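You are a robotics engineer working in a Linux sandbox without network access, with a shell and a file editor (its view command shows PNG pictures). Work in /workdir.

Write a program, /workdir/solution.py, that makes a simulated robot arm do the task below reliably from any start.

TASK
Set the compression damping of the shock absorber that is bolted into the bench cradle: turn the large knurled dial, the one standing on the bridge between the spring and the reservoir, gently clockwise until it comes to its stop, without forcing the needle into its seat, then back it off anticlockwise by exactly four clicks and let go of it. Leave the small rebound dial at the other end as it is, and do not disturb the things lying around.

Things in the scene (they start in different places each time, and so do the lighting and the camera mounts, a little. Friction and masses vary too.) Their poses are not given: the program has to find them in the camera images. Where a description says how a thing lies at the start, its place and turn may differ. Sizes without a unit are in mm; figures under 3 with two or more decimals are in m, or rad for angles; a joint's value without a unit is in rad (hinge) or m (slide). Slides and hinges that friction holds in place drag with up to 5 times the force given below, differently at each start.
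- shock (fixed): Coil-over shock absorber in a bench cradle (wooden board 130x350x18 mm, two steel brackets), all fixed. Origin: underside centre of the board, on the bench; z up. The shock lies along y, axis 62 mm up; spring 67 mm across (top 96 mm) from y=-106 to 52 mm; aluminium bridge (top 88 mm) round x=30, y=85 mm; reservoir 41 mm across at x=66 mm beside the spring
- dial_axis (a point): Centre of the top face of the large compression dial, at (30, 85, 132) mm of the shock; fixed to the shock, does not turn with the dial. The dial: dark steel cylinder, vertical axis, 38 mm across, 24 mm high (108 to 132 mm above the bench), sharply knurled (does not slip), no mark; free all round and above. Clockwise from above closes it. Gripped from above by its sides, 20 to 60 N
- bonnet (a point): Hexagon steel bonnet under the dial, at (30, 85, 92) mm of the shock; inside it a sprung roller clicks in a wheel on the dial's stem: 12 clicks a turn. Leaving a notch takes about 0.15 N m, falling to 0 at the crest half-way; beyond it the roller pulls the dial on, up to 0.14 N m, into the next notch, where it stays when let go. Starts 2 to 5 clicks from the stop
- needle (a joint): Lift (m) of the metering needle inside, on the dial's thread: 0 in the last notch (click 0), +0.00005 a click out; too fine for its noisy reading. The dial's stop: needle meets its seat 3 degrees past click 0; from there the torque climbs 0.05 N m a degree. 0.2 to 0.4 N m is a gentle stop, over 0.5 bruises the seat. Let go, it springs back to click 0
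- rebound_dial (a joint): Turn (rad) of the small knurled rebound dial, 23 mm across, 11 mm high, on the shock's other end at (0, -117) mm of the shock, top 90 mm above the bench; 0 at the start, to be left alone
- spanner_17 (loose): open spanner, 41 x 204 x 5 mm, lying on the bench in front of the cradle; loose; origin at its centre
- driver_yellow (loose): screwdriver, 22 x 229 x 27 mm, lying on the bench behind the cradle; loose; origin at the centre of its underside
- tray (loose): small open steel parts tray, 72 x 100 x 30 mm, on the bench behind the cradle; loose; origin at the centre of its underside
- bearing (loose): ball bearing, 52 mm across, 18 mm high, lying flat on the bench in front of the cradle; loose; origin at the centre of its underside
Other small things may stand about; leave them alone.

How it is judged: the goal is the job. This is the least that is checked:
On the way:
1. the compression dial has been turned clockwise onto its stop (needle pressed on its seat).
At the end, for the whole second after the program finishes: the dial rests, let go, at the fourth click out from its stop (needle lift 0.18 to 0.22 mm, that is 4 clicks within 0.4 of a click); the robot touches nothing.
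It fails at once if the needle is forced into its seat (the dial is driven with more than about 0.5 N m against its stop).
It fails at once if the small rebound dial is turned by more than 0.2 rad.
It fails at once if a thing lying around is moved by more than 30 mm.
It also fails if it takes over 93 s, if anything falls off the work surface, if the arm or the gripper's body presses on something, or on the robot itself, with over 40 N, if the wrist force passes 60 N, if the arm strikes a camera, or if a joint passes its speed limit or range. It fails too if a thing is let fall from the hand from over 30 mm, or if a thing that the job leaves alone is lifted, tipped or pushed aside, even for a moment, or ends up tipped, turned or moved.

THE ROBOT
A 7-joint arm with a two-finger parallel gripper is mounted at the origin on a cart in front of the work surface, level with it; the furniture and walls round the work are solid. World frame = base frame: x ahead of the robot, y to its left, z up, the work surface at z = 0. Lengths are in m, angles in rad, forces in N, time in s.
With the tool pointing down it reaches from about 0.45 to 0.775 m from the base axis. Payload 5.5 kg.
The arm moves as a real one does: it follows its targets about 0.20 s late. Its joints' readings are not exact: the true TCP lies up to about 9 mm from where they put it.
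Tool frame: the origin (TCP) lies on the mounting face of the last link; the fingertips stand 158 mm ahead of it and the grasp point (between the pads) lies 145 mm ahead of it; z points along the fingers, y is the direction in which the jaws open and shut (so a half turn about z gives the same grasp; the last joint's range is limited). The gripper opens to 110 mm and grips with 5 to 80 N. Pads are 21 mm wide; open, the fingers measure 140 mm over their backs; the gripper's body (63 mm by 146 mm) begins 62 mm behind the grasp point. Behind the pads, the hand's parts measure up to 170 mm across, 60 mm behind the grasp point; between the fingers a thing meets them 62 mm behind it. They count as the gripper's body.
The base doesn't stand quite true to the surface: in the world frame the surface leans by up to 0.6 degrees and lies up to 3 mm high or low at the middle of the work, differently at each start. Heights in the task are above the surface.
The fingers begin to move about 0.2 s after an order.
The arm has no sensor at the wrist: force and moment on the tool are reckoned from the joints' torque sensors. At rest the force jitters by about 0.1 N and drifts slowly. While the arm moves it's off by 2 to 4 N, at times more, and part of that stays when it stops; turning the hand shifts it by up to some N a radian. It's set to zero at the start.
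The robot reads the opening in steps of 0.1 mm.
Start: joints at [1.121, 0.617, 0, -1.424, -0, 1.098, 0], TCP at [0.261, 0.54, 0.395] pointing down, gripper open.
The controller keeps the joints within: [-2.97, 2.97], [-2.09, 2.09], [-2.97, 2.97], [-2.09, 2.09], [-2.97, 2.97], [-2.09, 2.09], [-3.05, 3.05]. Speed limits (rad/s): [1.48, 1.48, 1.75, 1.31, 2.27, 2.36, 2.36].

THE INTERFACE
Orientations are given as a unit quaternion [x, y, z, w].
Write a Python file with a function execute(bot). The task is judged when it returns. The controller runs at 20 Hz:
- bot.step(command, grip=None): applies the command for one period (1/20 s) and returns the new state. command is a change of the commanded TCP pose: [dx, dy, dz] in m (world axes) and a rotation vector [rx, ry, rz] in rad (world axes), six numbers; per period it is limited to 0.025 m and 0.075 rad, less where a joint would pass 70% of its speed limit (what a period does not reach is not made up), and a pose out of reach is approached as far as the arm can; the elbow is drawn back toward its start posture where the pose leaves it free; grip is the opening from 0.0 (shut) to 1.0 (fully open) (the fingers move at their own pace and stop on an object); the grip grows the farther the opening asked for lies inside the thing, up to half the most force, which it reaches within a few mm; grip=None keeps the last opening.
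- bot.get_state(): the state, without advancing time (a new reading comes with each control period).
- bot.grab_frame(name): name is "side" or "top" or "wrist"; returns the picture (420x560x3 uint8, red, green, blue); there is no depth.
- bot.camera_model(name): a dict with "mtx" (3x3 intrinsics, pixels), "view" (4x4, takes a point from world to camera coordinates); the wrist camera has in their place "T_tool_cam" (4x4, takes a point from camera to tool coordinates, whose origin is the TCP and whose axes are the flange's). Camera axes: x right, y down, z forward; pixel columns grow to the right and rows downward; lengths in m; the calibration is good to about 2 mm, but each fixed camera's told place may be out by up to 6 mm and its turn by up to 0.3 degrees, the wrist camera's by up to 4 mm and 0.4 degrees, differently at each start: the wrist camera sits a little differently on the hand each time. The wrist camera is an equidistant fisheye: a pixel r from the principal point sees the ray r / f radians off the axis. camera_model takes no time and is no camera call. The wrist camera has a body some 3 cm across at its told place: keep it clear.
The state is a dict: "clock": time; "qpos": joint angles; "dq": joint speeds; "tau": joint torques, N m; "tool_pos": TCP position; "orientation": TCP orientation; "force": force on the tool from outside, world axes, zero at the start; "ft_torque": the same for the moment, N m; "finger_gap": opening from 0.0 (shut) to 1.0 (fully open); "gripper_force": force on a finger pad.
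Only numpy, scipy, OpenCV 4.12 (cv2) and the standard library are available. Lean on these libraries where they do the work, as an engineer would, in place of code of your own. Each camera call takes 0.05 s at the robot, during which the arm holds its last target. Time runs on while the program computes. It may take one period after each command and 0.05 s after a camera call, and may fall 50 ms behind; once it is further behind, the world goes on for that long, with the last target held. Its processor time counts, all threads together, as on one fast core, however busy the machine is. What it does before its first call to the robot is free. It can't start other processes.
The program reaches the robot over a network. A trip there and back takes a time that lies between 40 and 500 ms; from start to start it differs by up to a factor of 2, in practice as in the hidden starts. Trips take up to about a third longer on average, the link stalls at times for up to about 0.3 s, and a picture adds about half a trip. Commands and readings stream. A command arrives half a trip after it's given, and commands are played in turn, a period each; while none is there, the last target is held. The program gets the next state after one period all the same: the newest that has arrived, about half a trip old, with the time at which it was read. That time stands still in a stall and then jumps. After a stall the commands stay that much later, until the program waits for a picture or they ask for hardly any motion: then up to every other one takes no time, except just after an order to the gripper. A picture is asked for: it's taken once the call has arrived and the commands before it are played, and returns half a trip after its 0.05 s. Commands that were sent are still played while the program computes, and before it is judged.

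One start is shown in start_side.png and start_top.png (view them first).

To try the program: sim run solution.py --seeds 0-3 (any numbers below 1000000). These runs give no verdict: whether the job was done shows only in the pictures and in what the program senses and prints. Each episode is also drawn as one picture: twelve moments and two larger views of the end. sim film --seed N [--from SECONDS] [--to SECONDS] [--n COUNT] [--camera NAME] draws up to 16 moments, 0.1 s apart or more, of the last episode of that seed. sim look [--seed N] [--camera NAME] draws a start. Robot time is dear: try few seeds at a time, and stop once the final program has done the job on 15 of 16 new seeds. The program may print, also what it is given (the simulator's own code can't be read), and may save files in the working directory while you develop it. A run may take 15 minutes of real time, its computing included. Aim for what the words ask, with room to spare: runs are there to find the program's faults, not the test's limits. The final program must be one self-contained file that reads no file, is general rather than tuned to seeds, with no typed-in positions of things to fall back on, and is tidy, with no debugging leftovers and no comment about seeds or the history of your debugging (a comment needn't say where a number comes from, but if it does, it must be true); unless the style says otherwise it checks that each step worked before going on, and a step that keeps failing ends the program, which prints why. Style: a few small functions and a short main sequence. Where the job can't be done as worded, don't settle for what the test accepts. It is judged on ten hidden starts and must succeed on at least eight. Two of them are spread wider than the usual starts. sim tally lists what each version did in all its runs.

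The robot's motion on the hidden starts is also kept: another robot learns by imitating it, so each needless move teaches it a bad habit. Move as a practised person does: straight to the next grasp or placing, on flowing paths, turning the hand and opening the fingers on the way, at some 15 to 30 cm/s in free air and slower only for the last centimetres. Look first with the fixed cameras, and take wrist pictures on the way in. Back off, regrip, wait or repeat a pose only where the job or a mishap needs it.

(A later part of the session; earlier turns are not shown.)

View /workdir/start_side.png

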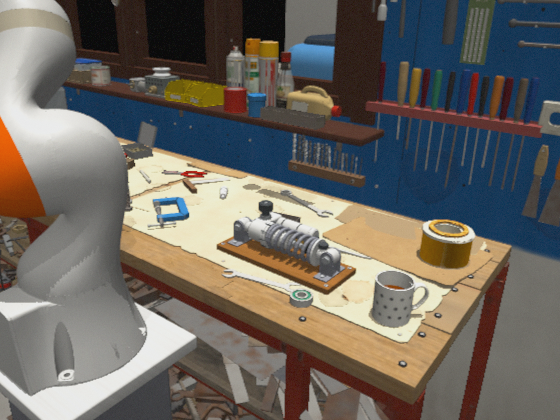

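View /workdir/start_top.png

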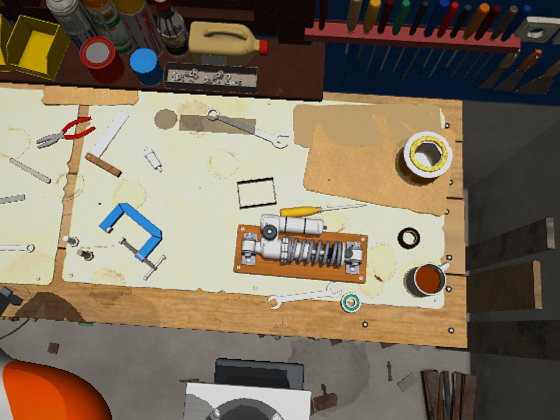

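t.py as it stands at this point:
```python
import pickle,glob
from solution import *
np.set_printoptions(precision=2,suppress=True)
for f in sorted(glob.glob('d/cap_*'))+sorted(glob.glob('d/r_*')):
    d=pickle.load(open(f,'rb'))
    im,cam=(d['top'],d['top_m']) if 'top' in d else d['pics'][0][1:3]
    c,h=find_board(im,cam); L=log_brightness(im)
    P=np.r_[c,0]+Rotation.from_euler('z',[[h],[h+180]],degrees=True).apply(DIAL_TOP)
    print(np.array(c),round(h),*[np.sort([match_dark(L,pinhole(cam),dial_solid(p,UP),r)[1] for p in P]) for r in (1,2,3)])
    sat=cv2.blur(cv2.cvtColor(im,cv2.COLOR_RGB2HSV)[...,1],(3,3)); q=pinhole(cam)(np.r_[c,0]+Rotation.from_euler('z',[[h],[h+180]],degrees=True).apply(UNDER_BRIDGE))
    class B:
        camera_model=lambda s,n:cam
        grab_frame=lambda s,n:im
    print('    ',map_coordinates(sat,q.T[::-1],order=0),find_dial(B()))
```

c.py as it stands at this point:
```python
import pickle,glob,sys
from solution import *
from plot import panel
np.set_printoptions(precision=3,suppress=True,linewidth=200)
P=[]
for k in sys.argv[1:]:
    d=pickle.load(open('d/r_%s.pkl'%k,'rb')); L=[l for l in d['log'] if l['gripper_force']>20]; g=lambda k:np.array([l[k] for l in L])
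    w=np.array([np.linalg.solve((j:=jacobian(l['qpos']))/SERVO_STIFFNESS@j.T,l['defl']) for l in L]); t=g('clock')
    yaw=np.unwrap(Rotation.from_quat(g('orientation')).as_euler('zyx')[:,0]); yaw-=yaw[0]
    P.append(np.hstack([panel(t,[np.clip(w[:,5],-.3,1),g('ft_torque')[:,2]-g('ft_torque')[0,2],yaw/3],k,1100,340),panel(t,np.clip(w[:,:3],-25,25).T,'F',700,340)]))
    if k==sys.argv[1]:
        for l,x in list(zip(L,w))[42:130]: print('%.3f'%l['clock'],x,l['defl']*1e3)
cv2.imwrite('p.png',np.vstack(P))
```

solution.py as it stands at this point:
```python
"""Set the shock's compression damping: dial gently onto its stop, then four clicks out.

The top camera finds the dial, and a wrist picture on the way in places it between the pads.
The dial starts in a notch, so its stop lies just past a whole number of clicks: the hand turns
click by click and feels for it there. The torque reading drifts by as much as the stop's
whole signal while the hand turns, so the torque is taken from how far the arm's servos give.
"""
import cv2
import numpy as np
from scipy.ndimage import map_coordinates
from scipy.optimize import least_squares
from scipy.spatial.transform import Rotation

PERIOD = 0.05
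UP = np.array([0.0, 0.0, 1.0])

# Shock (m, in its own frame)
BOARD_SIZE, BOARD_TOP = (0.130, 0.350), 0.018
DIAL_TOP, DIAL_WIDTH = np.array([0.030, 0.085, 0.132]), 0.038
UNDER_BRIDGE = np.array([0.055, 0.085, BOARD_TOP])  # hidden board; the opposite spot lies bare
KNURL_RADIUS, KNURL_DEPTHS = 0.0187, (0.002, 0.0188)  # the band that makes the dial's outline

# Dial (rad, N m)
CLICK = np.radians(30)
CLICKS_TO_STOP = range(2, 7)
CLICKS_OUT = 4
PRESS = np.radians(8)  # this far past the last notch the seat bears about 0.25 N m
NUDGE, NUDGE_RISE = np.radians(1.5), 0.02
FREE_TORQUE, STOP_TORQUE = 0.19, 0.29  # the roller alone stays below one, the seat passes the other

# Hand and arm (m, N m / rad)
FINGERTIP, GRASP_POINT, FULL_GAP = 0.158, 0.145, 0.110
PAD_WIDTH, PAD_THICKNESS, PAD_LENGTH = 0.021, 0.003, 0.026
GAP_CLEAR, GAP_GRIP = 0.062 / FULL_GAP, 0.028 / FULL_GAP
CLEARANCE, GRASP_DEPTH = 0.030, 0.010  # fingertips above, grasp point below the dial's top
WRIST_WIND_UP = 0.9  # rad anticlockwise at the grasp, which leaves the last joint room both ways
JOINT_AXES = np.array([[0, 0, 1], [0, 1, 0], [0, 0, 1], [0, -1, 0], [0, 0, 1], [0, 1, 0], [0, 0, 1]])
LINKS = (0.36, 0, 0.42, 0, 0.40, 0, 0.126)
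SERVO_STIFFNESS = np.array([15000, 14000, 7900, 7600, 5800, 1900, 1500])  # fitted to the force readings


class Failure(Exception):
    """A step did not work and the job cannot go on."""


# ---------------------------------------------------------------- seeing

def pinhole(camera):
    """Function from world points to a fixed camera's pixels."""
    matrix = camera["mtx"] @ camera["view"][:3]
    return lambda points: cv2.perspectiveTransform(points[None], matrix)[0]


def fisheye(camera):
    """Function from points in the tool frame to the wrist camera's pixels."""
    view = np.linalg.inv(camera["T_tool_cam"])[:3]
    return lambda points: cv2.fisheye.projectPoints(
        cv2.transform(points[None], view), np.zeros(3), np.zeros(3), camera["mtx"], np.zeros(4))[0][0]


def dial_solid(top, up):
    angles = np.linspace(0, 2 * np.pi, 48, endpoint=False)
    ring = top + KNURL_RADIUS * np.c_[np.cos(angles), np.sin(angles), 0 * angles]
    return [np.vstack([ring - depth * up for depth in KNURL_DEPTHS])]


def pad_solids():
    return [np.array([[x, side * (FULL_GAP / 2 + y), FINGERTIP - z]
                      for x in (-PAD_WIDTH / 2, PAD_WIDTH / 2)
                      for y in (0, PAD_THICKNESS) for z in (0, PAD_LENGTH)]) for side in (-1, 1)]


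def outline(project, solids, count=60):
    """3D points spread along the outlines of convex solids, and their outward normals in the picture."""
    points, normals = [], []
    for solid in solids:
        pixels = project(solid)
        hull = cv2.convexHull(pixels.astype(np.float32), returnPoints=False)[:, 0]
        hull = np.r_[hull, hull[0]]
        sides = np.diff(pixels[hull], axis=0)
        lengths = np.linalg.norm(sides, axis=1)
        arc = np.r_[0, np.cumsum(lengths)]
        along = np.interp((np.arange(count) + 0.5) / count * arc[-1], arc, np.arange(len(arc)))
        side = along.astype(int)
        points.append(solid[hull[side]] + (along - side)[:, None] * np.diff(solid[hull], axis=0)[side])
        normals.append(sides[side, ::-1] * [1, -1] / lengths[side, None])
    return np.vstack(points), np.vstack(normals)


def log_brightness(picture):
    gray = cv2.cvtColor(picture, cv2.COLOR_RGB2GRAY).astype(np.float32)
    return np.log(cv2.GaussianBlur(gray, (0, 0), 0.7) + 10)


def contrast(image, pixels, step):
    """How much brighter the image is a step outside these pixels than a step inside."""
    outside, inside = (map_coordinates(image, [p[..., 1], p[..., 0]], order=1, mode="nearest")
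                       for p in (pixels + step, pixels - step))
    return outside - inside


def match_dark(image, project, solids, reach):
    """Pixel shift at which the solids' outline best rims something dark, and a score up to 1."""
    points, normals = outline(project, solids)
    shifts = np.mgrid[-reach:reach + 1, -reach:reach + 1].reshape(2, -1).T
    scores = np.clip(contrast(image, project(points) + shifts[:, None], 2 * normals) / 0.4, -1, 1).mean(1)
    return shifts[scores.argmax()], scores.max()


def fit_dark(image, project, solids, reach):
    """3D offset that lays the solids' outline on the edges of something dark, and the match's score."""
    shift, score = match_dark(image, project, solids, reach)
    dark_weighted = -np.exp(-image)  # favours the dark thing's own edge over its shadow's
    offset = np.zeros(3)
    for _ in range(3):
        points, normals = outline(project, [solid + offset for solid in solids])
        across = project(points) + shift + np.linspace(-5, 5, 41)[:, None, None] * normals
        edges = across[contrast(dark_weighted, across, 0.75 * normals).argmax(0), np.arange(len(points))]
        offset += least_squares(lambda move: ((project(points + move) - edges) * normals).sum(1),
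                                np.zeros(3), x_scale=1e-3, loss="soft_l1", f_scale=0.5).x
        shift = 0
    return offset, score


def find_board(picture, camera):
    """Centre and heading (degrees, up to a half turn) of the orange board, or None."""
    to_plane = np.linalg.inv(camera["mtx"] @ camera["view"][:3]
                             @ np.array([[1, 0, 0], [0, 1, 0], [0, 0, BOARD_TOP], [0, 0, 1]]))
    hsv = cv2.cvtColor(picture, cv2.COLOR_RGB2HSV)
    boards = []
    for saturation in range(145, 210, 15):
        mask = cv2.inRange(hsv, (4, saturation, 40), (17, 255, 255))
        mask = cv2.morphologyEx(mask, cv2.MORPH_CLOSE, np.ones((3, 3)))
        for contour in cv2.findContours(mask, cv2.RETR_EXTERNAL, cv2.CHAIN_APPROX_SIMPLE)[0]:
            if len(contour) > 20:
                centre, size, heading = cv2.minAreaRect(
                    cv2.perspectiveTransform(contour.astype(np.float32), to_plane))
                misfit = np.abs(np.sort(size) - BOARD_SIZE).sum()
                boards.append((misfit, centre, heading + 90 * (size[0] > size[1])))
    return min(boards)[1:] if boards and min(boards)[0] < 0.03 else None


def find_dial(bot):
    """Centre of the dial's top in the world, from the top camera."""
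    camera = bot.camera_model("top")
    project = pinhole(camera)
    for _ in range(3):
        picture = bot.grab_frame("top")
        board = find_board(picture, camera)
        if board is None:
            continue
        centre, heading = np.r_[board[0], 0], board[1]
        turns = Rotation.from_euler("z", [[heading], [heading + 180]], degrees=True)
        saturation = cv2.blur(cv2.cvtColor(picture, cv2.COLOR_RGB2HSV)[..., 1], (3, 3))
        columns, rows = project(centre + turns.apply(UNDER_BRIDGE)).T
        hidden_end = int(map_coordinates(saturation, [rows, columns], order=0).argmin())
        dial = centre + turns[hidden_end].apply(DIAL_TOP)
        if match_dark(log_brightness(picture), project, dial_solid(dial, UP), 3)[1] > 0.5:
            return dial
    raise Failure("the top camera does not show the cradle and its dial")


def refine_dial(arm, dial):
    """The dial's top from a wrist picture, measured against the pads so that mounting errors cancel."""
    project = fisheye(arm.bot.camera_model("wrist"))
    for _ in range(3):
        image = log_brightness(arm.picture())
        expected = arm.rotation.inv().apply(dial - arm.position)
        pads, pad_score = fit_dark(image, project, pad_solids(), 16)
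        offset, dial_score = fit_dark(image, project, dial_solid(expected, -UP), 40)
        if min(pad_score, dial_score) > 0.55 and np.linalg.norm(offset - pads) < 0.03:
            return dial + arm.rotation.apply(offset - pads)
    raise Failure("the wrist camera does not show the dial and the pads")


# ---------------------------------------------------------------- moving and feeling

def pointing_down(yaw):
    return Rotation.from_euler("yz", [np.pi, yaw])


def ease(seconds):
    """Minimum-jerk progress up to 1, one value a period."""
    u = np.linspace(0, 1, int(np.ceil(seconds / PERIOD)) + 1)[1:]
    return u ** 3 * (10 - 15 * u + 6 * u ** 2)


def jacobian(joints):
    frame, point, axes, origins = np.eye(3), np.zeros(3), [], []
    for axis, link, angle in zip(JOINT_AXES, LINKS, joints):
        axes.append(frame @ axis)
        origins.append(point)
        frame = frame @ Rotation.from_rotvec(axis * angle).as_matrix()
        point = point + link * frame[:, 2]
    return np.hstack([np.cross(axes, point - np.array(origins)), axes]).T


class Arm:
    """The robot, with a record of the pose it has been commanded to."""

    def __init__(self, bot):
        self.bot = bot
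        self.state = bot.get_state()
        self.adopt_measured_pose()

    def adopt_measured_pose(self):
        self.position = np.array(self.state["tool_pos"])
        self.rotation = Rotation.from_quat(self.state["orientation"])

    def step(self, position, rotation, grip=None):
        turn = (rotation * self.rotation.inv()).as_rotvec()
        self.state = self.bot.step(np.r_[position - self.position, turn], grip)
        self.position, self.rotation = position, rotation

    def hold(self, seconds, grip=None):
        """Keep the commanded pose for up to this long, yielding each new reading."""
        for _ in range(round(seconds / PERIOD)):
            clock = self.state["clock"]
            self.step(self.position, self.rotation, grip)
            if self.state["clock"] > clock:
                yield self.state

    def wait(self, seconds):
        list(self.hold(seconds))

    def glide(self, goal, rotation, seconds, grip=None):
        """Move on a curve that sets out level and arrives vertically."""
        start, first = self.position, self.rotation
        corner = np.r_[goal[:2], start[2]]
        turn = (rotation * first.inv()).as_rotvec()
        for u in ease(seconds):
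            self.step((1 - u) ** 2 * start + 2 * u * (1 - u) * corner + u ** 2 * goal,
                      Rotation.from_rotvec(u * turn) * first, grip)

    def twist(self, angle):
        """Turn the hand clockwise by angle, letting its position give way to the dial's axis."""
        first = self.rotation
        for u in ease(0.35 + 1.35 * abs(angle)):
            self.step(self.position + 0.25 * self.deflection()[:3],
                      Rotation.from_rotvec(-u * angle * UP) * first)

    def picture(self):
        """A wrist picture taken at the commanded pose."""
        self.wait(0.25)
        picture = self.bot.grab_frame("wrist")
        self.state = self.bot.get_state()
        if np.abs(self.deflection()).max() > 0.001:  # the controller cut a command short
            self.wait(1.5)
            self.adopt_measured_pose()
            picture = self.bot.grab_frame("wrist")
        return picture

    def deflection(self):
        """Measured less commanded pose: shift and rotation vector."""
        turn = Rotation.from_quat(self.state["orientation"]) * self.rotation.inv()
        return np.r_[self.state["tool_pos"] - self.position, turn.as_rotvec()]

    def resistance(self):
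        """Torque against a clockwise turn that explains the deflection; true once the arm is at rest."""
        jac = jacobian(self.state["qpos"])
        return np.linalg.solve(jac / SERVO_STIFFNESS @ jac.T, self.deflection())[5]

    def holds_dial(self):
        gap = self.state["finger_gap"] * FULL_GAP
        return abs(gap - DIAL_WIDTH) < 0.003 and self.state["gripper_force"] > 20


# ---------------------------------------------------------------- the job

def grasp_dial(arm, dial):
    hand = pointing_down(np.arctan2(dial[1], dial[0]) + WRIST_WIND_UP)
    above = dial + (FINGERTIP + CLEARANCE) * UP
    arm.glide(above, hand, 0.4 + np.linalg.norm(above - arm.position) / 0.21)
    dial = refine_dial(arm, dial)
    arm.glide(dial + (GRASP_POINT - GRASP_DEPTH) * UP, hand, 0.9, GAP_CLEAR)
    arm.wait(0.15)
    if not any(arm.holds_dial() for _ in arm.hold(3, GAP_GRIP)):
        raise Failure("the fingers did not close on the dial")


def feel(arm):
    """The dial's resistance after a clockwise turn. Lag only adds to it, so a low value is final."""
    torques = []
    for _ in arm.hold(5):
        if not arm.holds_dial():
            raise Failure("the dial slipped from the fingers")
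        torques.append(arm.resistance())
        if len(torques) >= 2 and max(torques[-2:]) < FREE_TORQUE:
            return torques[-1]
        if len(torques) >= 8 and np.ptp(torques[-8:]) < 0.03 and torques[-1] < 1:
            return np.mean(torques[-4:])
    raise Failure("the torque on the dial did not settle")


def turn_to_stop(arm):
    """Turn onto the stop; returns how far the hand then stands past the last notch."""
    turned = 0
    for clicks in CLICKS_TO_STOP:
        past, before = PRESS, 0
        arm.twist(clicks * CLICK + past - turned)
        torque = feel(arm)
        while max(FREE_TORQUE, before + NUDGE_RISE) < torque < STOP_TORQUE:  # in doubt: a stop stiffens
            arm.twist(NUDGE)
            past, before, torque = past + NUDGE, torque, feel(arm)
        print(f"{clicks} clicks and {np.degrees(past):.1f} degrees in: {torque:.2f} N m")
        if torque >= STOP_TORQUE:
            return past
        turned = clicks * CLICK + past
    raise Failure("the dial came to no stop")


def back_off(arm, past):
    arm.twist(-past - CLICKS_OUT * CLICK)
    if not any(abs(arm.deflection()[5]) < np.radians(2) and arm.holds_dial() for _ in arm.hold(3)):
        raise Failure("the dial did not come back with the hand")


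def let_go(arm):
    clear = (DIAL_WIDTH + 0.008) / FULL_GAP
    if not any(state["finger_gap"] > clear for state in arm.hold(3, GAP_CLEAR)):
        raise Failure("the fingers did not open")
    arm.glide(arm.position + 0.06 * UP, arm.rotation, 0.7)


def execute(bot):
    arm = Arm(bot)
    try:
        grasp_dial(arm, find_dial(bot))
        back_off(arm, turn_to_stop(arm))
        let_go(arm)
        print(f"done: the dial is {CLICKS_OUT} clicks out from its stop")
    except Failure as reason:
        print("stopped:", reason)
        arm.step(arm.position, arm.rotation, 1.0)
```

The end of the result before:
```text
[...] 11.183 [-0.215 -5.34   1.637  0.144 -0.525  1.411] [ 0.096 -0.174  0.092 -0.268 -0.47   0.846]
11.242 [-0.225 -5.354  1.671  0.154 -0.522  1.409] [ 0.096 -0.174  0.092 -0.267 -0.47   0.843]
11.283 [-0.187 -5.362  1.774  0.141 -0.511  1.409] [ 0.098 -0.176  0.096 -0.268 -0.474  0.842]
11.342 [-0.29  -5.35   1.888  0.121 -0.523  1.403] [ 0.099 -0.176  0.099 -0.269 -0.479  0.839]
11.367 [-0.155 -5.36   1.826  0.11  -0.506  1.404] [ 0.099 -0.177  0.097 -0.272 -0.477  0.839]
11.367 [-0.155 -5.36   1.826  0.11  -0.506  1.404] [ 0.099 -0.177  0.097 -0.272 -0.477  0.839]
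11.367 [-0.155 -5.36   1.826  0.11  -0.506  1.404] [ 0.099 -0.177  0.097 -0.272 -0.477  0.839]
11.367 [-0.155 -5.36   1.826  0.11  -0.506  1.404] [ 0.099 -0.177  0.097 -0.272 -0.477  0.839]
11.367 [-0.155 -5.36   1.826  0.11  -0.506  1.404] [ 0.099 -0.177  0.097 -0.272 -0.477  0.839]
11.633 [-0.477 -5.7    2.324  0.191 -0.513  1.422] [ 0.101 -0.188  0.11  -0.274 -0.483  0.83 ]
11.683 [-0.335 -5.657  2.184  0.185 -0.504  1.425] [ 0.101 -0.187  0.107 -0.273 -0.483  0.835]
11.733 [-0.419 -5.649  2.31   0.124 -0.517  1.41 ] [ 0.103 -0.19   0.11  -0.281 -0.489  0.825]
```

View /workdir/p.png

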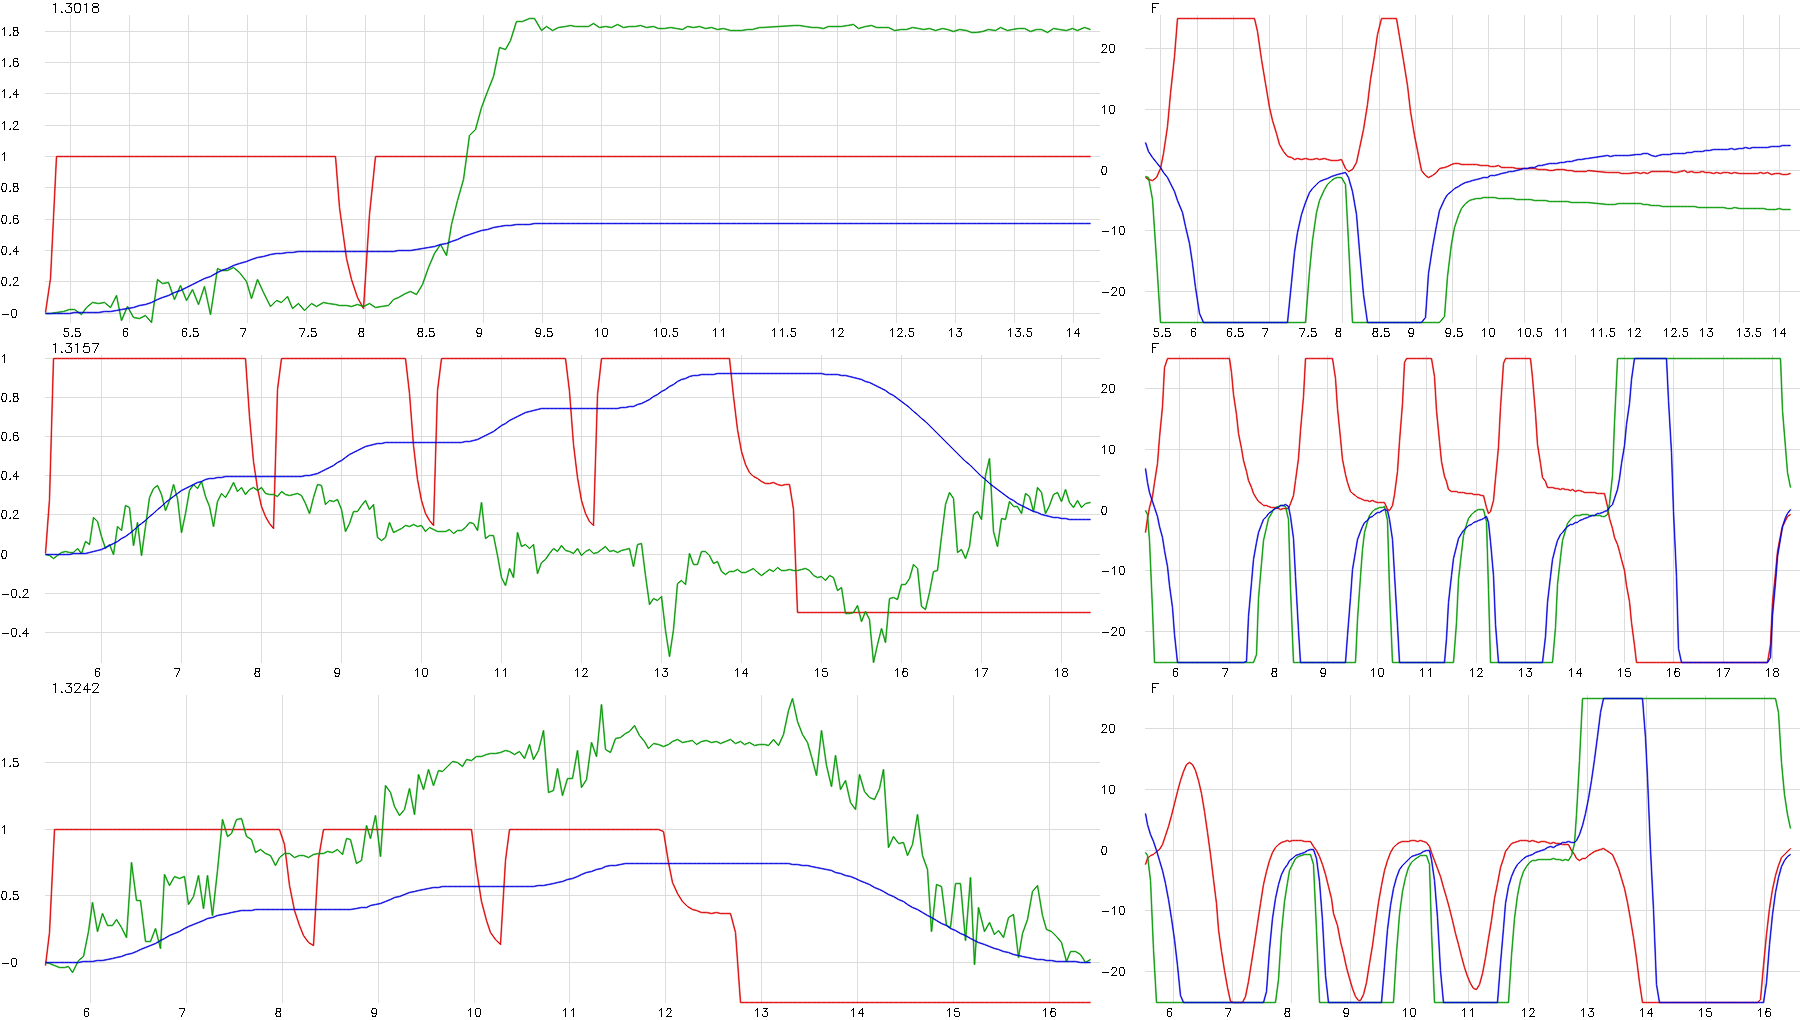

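```bash
cd /workdir; cat > h.py <<'E'
import pickle,glob,sys
from solution import *
np.set_printoptions(precision=3,suppress=True,linewidth=200)
rows=[]
for f in sorted(glob.glob('d/r_*')):
    d=pickle.load(open(f,'rb')); L=d['log']; c,h=find_board(*d['pics'][0][1:3]); h=(h+90)%180-90
    G=[l for l in L if l['gripper_force']>0]
    print(f,round(h,1),'gap',np.unique(np.round([l['finger_gap']*110 for l in G],1)),'F',np.ptp([l['gripper_force'] for l in G]).round(1),G[0]['defl']*1e3)
    col=[]
    for n,im,cam,s in (d['pics'][1],d['pics'][-1]):
        R=Rotation.from_quat(s['orientation']); pr=fisheye(cam); I=log_brightness(im)
        top=G[0]['p']-[0,0,.135]; gu=R.inv().apply(top-s['tool_pos']); o,_=fit_dark(I,pr,dial_solid(gu,-UP),20)
        u=np.linspace(-.025,.025,300); X,Y=np.meshgrid(u,-u); P=Rotation.from_euler('z',h,degrees=True).apply(np.c_[X.ravel(),Y.ravel(),0*X.ravel()])
        px=pr(gu+o+R.inv().apply(P)).reshape(300,300,2).astype(np.float32)
        v=cv2.remap(im,px[...,0],px[...,1],cv2.INTER_CUBIC); v=np.clip(v*(110/np.median(v[100:200,100:200])),0,255).astype(np.uint8); cv2.putText(v,f[4:10],(5,20),0,.6,(255,0,0)); col.append(v)
    rows.append(np.vstack(col))
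cv2.imwrite('w.png',np.hstack(rows)[...,::-1])
E
python3 h.py; sim film --seed 7 --from 4.4 --to 8 --n 12 --camera wrist
```

View /workdir/w.png

```text
d/r_1.2989.pkl -3.7 gap [37.5 38. ] F 39.7 [ 0.031 -0.024  0.143 -0.067 -0.216  0.006]
d/r_1.3018.pkl 1.1 gap [37.5 37.6 37.7 38.1] F 40.0 [-0.001 -0.001  0.146 -0.     0.023  0.001]
d/r_1.3157.pkl -9.5 gap [37.5] F 0.0 [-0.018  0.014  0.125  0.018  0.114  0.023]
d/r_1.3236.pkl 17.6 gap [37.5] F 0.0 [ 0.103 -0.112  0.185 -0.232 -0.542 -0.066]
d/r_1.3242.pkl -4.5 gap [37.5] F 0.1 [ 0.028 -0.034  0.134 -0.044 -0.091 -0.04 ]
d/r_1.3398.pkl -7.7 gap [37.5] F 0.1 [ 0.119 -0.12   0.193 -0.103 -0.543 -0.123]
picture: /workdir/pics/part_0_7.png
```

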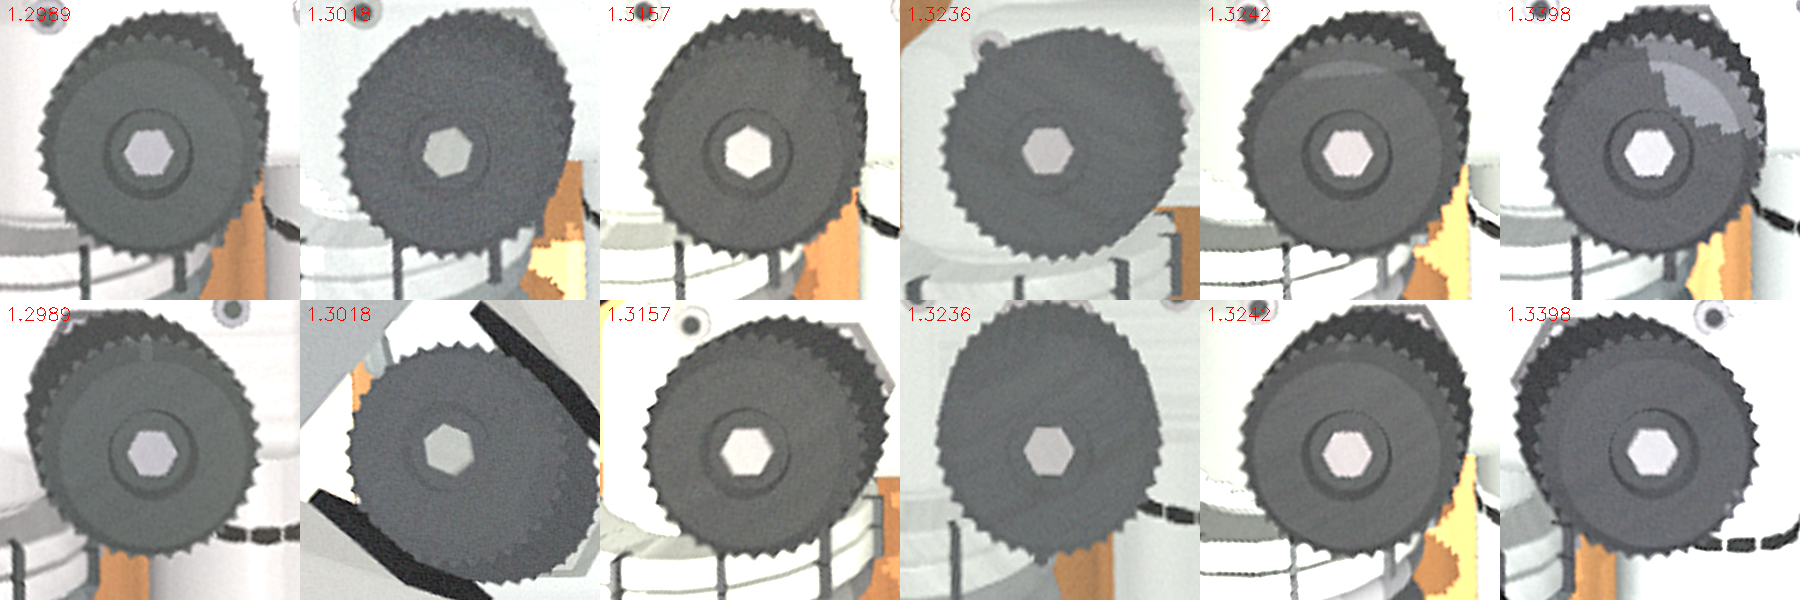

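```bash
cd /workdir; python3 - <<'E'
s=open('solution.py').read()
def rep(a,b):
    global s
    assert s.count(a)==1,a
    s=s.replace(a,b)
rep("""The dial starts in a notch, so its stop lies just past a whole number of clicks: the hand turns
click by click and feels for it there. The torque reading drifts by as much as the stop's
whole signal while the hand turns, so the torque is taken from how far the arm's servos give.""",
"""The stop lies just past a notch, so the hand turns click by click and feels for it there.
The torque reading drifts by more than the stop's whole signal while the hand turns, so the
torque is taken from how far the arm's servos give under the load.""")
rep("CLICKS_TO_STOP = range(2, 7)\n","LEAST_TURN, MOST_TURN = 2 * CLICK, 6.5 * CLICK\n")
rep("FREE_TORQUE, STOP_TORQUE = 0.19, 0.29  # the roller alone stays below one, the seat passes the other",
"ROLLER_TORQUE = (0.045, 0.19)  # what the roller alone gives at PRESS past a notch\nSTOP_TORQUE = 0.29")
a=s.index("def grasp_dial"); b=s.index("def execute")
s=s[:a]+'''def close_fingers(arm):
    if not any(arm.holds_dial() for _ in arm.hold(3, GAP_GRIP)):
        raise Failure("the fingers did not close on the dial")


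def open_fingers(arm):
    if not any(state["finger_gap"] * FULL_GAP > DIAL_WIDTH + 0.008 for state in arm.hold(3, GAP_CLEAR)):
        raise Failure("the fingers did not open")


def grasp_dial(arm, dial):
    hand = pointing_down(np.arctan2(dial[1], dial[0]) + WRIST_WIND_UP)
    above = dial + (FINGERTIP + CLEARANCE) * UP
    arm.glide(above, hand, 0.4 + np.linalg.norm(above - arm.position) / 0.21)
    dial = refine_dial(arm, dial)
    arm.glide(dial + (GRASP_POINT - GRASP_DEPTH) * UP, hand, 0.9, GAP_CLEAR)
    arm.wait(0.15)
    close_fingers(arm)


def turn_and_feel(arm, angle):
    """Turn clockwise and return the dial's resistance once the arm has caught up."""
    arm.twist(angle)
    torques = []
    for _ in arm.hold(4):
        if not arm.holds_dial():
            raise Failure("the dial slipped from the fingers")
        torques.append(arm.resistance())
        count = 4 if torques[-1] < ROLLER_TORQUE[1] else 8  # a stalled link can mimic the stop
        if len(torques) >= count and np.ptp(torques[-count:]) < 0.035 and torques[-1] < 1:
            return np.mean(torques[-2:])
    raise Failure("the dial gave no steady, gentle torque")


def turn_to_stop(arm):
    """Turn onto the stop; returns how far the dial then stands past its last notch."""
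    turned, turn = 0, LEAST_TURN + PRESS
    while turned + turn < MOST_TURN:
        extra, before, torque = 0, 0, turn_and_feel(arm, turn)
        while max(ROLLER_TORQUE[1], before + NUDGE_RISE) < torque < STOP_TORQUE:  # only a stop stiffens
            extra, before, torque = extra + NUDGE, torque, turn_and_feel(arm, NUDGE)
        turned += turn + extra
        print(f"{np.degrees(turned):.0f} degrees in: {torque:.2f} N m")
        if torque >= STOP_TORQUE:
            return PRESS + extra
        if torque > ROLLER_TORQUE[0]:
            turn = CLICK - extra
        else:  # the roller pulls on: the dial was gripped on a crest, so let it drop into its notch
            open_fingers(arm)
            close_fingers(arm)
            turn = PRESS
    raise Failure("the dial came to no stop")


def back_off(arm, past_notch):
    arm.twist(-past_notch - CLICKS_OUT * CLICK)
    if not any(abs(arm.deflection()[5]) < np.radians(2) and arm.holds_dial() for _ in arm.hold(3)):
        raise Failure("the dial did not come back with the hand")


'''+s[b:]
rep("        let_go(arm)\n","        open_fingers(arm)\n        arm.glide(arm.position + 0.06 * UP, arm.rotation, 0.7)\n")
rep("min(pad_score, dial_score) > 0.55","min(pad_score, dial_score) > 0.45")
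open('solution.py','w').write(s)
import pickle,cv2,numpy as np
cv2.imwrite('w.png',np.hstack([cv2.resize(pickle.load(open('d/r_%s.pkl'%k,'rb'))['pics'][1][1][150:380,110:480],None,fx=2.5,fy=2.5) for k in('1.3398','1.2989')])[...,::-1])
E
rm d/r_*; cat solution.py wrap.py > dbg.py; sim run dbg.py --seeds 7,9-13
```

View /workdir/w.png

```text
seed 7: ran (17.63 s, 0.06 s of it while the program computed)
  peaks (forces smoothed over 0.04 s; joint_speed as a share of its limit): {'wrist_N': 10.22, 'joint_speed': 0.48}
  printed:
      match [-1  1] 0.99  match [1 1] 1.0  fit [ 0.3 -0.4 -1. ]
      match [-3 -1] 0.82  fit [-2.6  1.8 -5. ]
    68 degrees in: -0.07 N m
    76 degrees in: 0.37 N m
    done: the dial is 4 clicks out from its stop
    id 1.3018
seed 9: ran (18.9 s, 0.07 s of it while the program computed)
  peaks (forces smoothed over 0.04 s; joint_speed as a share of its limit): {'wrist_N': 10.6, 'joint_speed': 0.49}
  printed:
      match [-1 -1] 0.93  match [8 2] 0.99  fit [ 0.  -3.1 -1.1]
      match [ 1 -1] 0.84  fit [-2.3 -0.5 -3.2]
    68 degrees in: 0.12 N m
    98 degrees in: 0.12 N m
    128 degrees in: 0.35 N m
    done: the dial is 4 clicks out from its stop
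    id 1.3239
seed 10: ran (16.38 s, 0.07 s of it while the program computed)
  peaks (forces smoothed over 0.04 s; joint_speed as a share of its limit): {'wrist_N': 9.54, 'joint_speed': 0.48}
  printed:
      match [-1  0] 0.94  match [-2  4] 0.8  fit [2.6 1.1 2. ]
      match [-1  0] 0.95  fit [-0.7  0.5 -0.9]
    68 degrees in: 0.10 N m
    98 degrees in: 0.36 N m
    done: the dial is 4 clicks out from its stop
    id 1.3387
seed 11: ran (21.79 s, 0.07 s of it while the program computed)
  peaks (forces smoothed over 0.04 s; joint_speed as a share of its limit): {'wrist_N': 10.93, 'joint_speed': 0.51}
  printed:
      match [0 1] 0.99  match [5 6] 0.8  fit [ 3.4 -2.6  1.1]
      match [ 15 -19] 0.88  fit [-8.9 -7.4  3.3]
    68 degrees in: 0.09 N m
    98 degrees in: 0.09 N m
    128 degrees in: 0.08 N m
    158 degrees in: 0.31 N m
    done: the dial is 4 clicks out from its stop
    id 1.2859
seed 12: ran (19.1 s, 0.07 s of it while the program computed)
  peaks (forces smoothed over 0.04 s; joint_speed as a share of its limit): {'wrist_N': 13.32, 'joint_speed': 0.49}
  printed:
      match [-1  0] 1.0  match [3 1] 0.83  fit [-1.1 -1.1 -2.4]
      match [ 3 -3] 0.93  fit [-3.  -1.2 -3.4]
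    68 degrees in: 0.08 N m
    98 degrees in: 0.10 N m
    128 degrees in: 0.35 N m
    done: the dial is 4 clicks out from its stop
    id 1.3268
seed 13: ran (16.94 s, 0.05 s of it while the program computed)
  peaks (forces smoothed over 0.04 s; joint_speed as a share of its limit): {'wrist_N': 7.64, 'joint_speed': 0.47}
  printed:
      match [-1  0] 0.99  match [8 3] 0.99  fit [ 0.2 -3.5 -1.8]
      match [-1 -1] 0.88  fit [-2.3  0.6 -4.1]
    68 degrees in: -0.02 N m
    76 degrees in: 0.37 N m
    done: the dial is 4 clicks out from its stop
    id 1.3197
seed 7 drawn, picture: /workdir/pics/film_28_7.png
seed 9 drawn, picture: /workdir/pics/film_28_9.png
seed 10 drawn, picture: /workdir/pics/film_28_10.png
seed 11 drawn, picture: /workdir/pics/film_28_11.png
seed 12 drawn, picture: /workdir/pics/film_28_12.png
seed 13 drawn, picture: /workdir/pics/film_28_13.png
6 run
```

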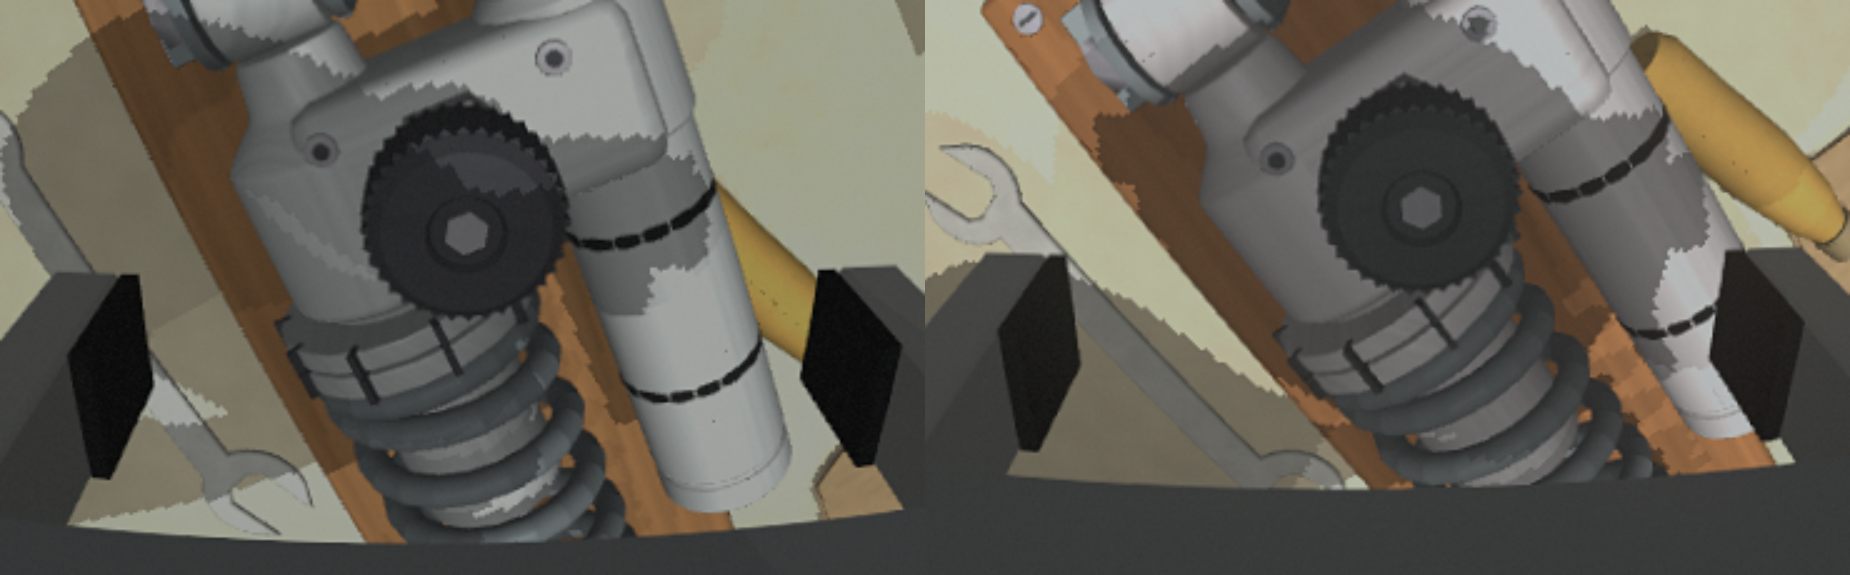

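```bash
cd /workdir; python3 h.py; python3 - <<'E'
s=open('solution.py').read()
def rep(a,b):
    global s
    assert s.count(a)==1,a
    s=s.replace(a,b)
rep('''def match_dark(image, project, solids, reach):''','''def match_dark(image, project, solids, reach, slack=2):''')
rep('''    scores = np.clip(contrast(image, project(points) + shifts[:, None], 2 * normals) / 0.4, -1, 1).mean(1)
''','''    rims = contrast(image, project(points) + shifts[:, None], slack * normals)
    scores = np.clip(rims / 0.4, -1, 1).mean(1)
''')
rep("shift, score = match_dark(image, project, solids, reach)","shift, _ = match_dark(image, project, solids, reach, slack=4)")
rep("    return offset, score\n","    return offset, match_dark(image, project, [solid + offset for solid in solids], 0)[1]\n")
rep("and the match's score.","and its score.")
rep("""ROLLER_TORQUE = (0.045, 0.19)  # what the roller alone gives at PRESS past a notch
STOP_TORQUE = 0.29""","""ROLLER_LEAST, ROLLER_MOST = 0.055, 0.19  # what the roller alone gives at PRESS past a notch
STOP_TORQUE = 0.29""")
s=s.replace("ROLLER_TORQUE[1]","ROLLER_MOST")
rep("    turned, turn = 0, LEAST_TURN + PRESS\n","    turned, turn, least = 0, LEAST_TURN + PRESS, ROLLER_LEAST\n")
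rep("ROLLER_TORQUE[0]","least")
rep("""            turn = PRESS
""","""            turn = PRESS
        least = 0  # now in step with the notches: only an outright pull says otherwise
""")
rep("min(pad_score, dial_score) > 0.45","min(pad_score, dial_score) > 0.5")
open('solution.py','w').write(s)
E
cat > t.py <<'E'
import pickle,glob
from solution import *
np.set_printoptions(precision=2,suppress=True,linewidth=200); rng=np.random.default_rng(0)
def light(im):
    x=(im/255*rng.uniform(.55,1.3)*rng.uniform(.88,1.12,3))**rng.uniform(.85,1.15)*255+rng.normal(0,2,im.shape)
    return np.clip(x,0,255).astype(np.uint8)
for f in sorted(glob.glob('d/r_*')):
    d=pickle.load(open(f,'rb')); n,im,cam,s=d['pics'][1]; pr=fisheye(cam); R=Rotation.from_quat(s['orientation'])
    top=[l for l in d['log'] if l['gripper_force']>0][0]['p']-[0,0,.135]; gu=R.inv().apply(top-s['tool_pos']); E=[];Sc=[];T=[]
    for k in range(20):
        I=log_brightness(light(im)); e=rng.uniform(-1,1,3)*[.014,.014,.016]
        p,ps=fit_dark(I,pr,pad_solids(),16); o,sc=fit_dark(I,pr,dial_solid(gu+e,-UP),40); E.append((e+o-p)*1e3); Sc.append([ps,sc])
        class B:
            camera_model=lambda s,n:d['pics'][0][2]
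            grab_frame=lambda s,n,i=light(d['pics'][0][1]):i
        try:T.append(find_dial(B()))
        except Failure: pass
    print(f,np.abs(E).max(0),np.min(Sc,0),len(T),np.ptp(T,axis=0)*1e3)
d=pickle.load(open('d/e1_-0.067.pkl','rb'))
print([fit_dark(log_brightness(p[0]),fisheye(d['w']),dial_solid(np.array([0,0,.19]),-UP),40)[1] for p in d['pics']])
E
python3 t.py
```

View /workdir/w.png

View /workdir/pics/film_28_11.png

```text
d/r_1.2859.pkl -21.5 gap [37.5] F 0.0 [-0.    -0.004  0.137 -0.001  0.008 -0.001]
d/r_1.3018.pkl 1.1 gap [37.5 38.1] F 39.8 [-0.001 -0.001  0.147 -0.005  0.02   0.004]
d/r_1.3197.pkl -7.7 gap [37.5 38.1] F 39.9 [ 0.001 -0.006  0.147 -0.011  0.027 -0.005]
d/r_1.3239.pkl -6.5 gap [37.5] F 0.0 [ 0.059 -0.073  0.153 -0.122 -0.258 -0.073]
d/r_1.3268.pkl -14.4 gap [37.5] F 0.0 [ 0.102 -0.111  0.162 -0.147 -0.468 -0.11 ]
d/r_1.3387.pkl -9.5 gap [37.5] F 0.1 [ 0.136 -0.119  0.209 -0.11  -0.602 -0.13 ]
d/r_1.2859.pkl [0.09 0.05 0.26] [1.   0.87] 19 [0.54 0.76 0.  ]
d/r_1.3018.pkl [0.1  0.06 0.3 ] [1.   0.94] 19 [0.53 1.17 0.  ]
d/r_1.3197.pkl [0.13 0.03 0.3 ] [1.   0.95] 20 [0.7  0.83 0.  ]
d/r_1.3239.pkl [0.21 0.06 0.37] [1.   0.86] 19 [2.26 0.66 0.  ]
d/r_1.3268.pkl [11.06  1.48 41.3 ] [1.  0.3] 20 [0.33 0.55 0.  ]
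d/r_1.3387.pkl [0.14 0.03 0.32] [1.   0.95] 20 [0.28 0.73 0.  ]
[np.float32(0.146926), np.float32(0.1911808), np.float32(0.23386905), np.float32(0.1498855), np.float32(0.24530663)]
```

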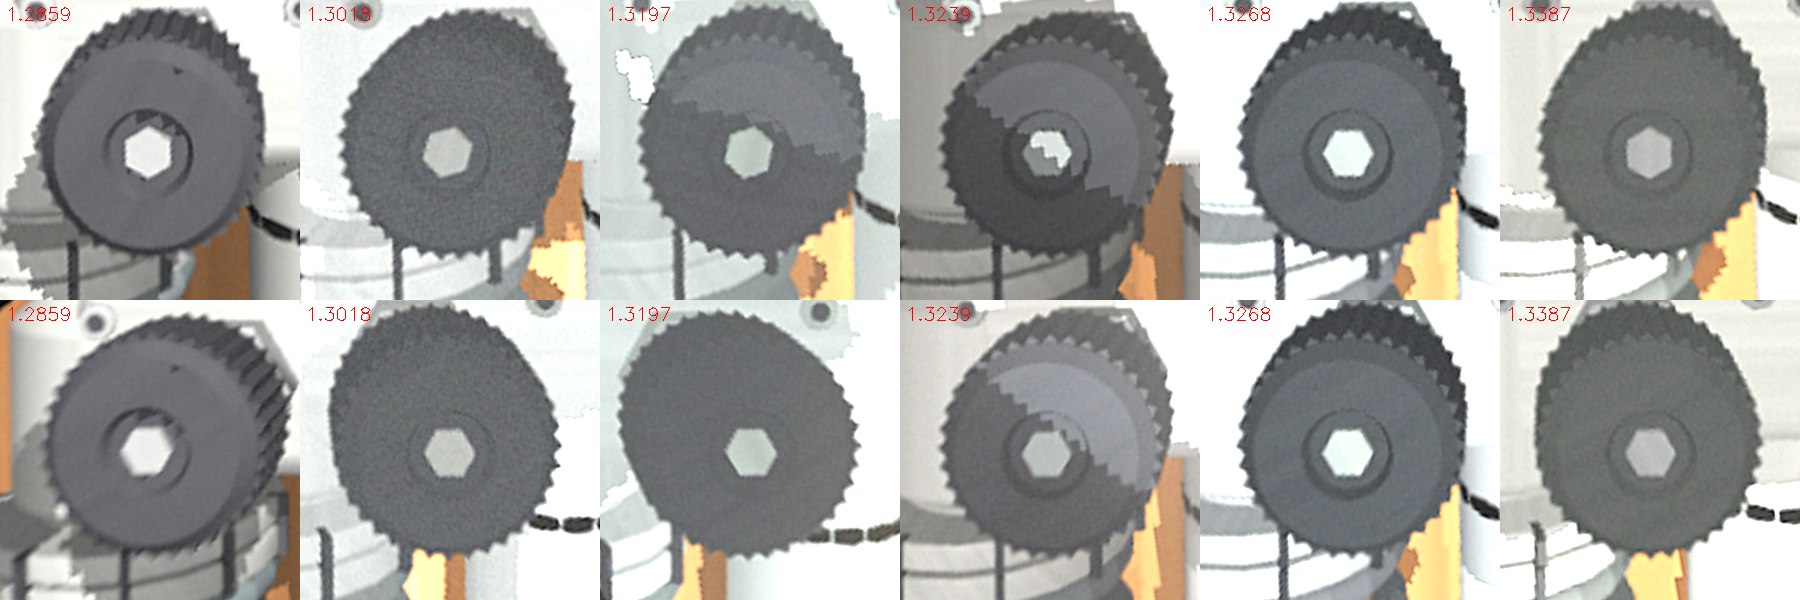

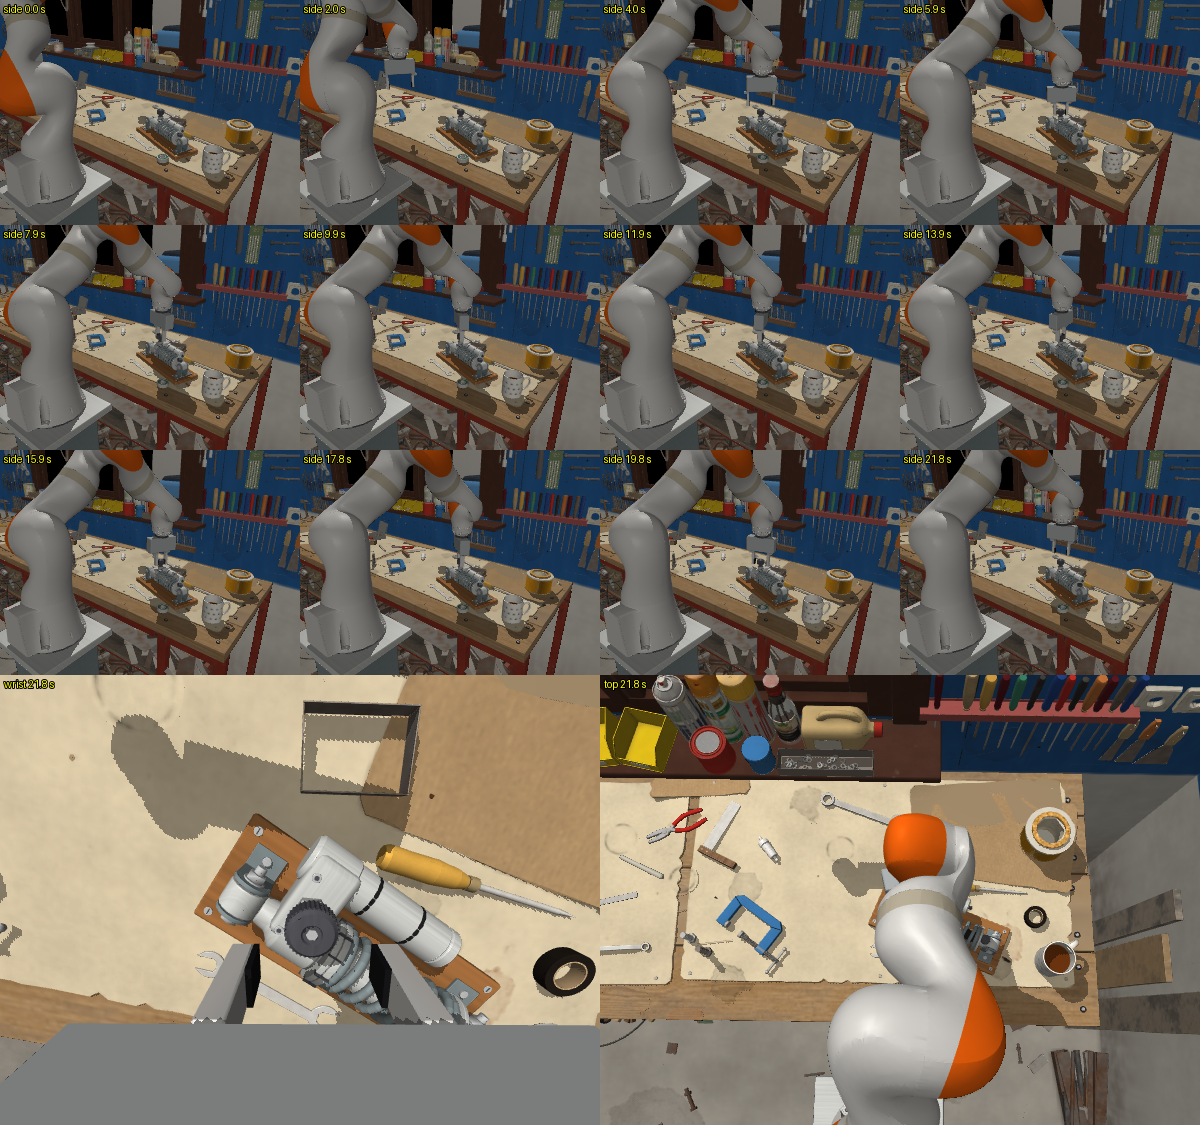

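```bash
cd /workdir; python3 - <<'E'
s=open('solution.py').read()
def rep(a,b):
    global s
    assert s.count(a)==1,a
    s=s.replace(a,b)
rep("dial_solid(expected, -UP), 40)","dial_solid(expected, -UP), 50)")
rep("""    for saturation in range(145, 210, 15):
        mask = cv2.inRange(hsv, (4, saturation, 40), (17, 255, 255))""","""    for hue, saturation in product((14, 17, 20), range(145, 210, 15)):
        mask = cv2.inRange(hsv, (4, saturation, 40), (hue, 255, 255))""")
rep('import cv2\n','from itertools import product\n\nimport cv2\n')
open('solution.py','w').write(s)
E
python3 t.py; sim run solution.py --seeds 100-107
```

```text
d/r_1.2859.pkl [0.09 0.05 0.26] [1.   0.87] 20 [0.47 0.68 0.  ]
d/r_1.3018.pkl [0.1  0.06 0.3 ] [1.   0.94] 20 [0.6 1.2 0. ]
d/r_1.3197.pkl [0.13 0.03 0.3 ] [1.   0.95] 20 [0.49 0.87 0.  ]
d/r_1.3239.pkl [0.21 0.06 0.37] [1.   0.86] 20 [2.26 1.08 0.  ]
d/r_1.3268.pkl [11.06  1.48 41.3 ] [1.  0.3] 20 [0.33 0.46 0.  ]
d/r_1.3387.pkl [0.14 0.03 0.32] [1.   0.95] 20 [0.28 0.73 0.  ]
[np.float32(0.146926), np.float32(0.1911808), np.float32(0.23386905), np.float32(0.1498855), np.float32(0.24530663)]
seed 100: ran (19.28 s, 0.11 s of it while the program computed)
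  peaks (forces smoothed over 0.04 s; joint_speed as a share of its limit): {'wrist_N': 9.09, 'joint_speed': 0.49}
  printed:
    68 degrees in: -0.04 N m
    76 degrees in: 0.11 N m
    106 degrees in: 0.33 N m
    done: the dial is 4 clicks out from its stop
seed 101: ran (19.32 s, 0.11 s of it while the program computed)
  peaks (forces smoothed over 0.04 s; joint_speed as a share of its limit): {'wrist_N': 13.2, 'joint_speed': 0.5}
  printed:
    68 degrees in: -0.07 N m
    76 degrees in: 0.10 N m
    106 degrees in: 0.33 N m
    done: the dial is 4 clicks out from its stop
seed 102: ran (14.92 s, 0.09 s of it while the program computed)
  peaks (forces smoothed over 0.04 s; joint_speed as a share of its limit): {'wrist_N': 10.96, 'joint_speed': 0.49}
  printed:
    68 degrees in: 0.43 N m
    done: the dial is 4 clicks out from its stop
seed 103: ran (21.0 s, 0.12 s of it while the program computed)
  peaks (forces smoothed over 0.04 s; joint_speed as a share of its limit): {'wrist_N': 8.08, 'joint_speed': 0.48}
  printed:
    68 degrees in: 0.07 N m
    98 degrees in: 0.10 N m
    128 degrees in: 0.07 N m
    158 degrees in: 0.34 N m
    done: the dial is 4 clicks out from its stop
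seed 104: ran (16.74 s, 0.07 s of it while the program computed)
  peaks (forces smoothed over 0.04 s; joint_speed as a share of its limit): {'wrist_N': 9.7, 'joint_speed': 0.5}
  printed:
    68 degrees in: 0.10 N m
    98 degrees in: 0.36 N m
    done: the dial is 4 clicks out from its stop
seed 105: ran (19.07 s, 0.07 s of it while the program computed)
  peaks (forces smoothed over 0.04 s; joint_speed as a share of its limit): {'wrist_N': 7.68, 'joint_speed': 0.46}
  printed:
    68 degrees in: 0.10 N m
    98 degrees in: 0.12 N m
    128 degrees in: 0.35 N m
    done: the dial is 4 clicks out from its stop
seed 106: ran (19.97 s, 0.1 s of it while the program computed)
  peaks (forces smoothed over 0.04 s; joint_speed as a share of its limit): {'wrist_N': 7.76, 'joint_speed': 0.51}
  printed:
    68 degrees in: 0.07 N m
    98 degrees in: 0.09 N m
    128 degrees in: 0.40 N m
    done: the dial is 4 clicks out from its stop
seed 107: ran (14.82 s, 0.08 s of it while the program computed)
  peaks (forces smoothed over 0.04 s; joint_speed as a share of its limit): {'wrist_N': 8.48, 'joint_speed': 0.5}
  printed:
    68 degrees in: 0.34 N m
    done: the dial is 4 clicks out from its stop
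seed 100 drawn, picture: /workdir/pics/film_36_100.png
seed 101 drawn, picture: /workdir/pics/film_36_101.png
seed 102 drawn, picture: /workdir/pics/film_36_102.png
seed 103 drawn, picture: /workdir/pics/film_36_103.png
seed 104 drawn, picture: /workdir/pics/film_36_104.png
seed 105 drawn, picture: /workdir/pics/film_36_105.png
seed 106 drawn, picture: /workdir/pics/film_36_106.png
seed 107 drawn, picture: /workdir/pics/film_36_107.png
8 run
```

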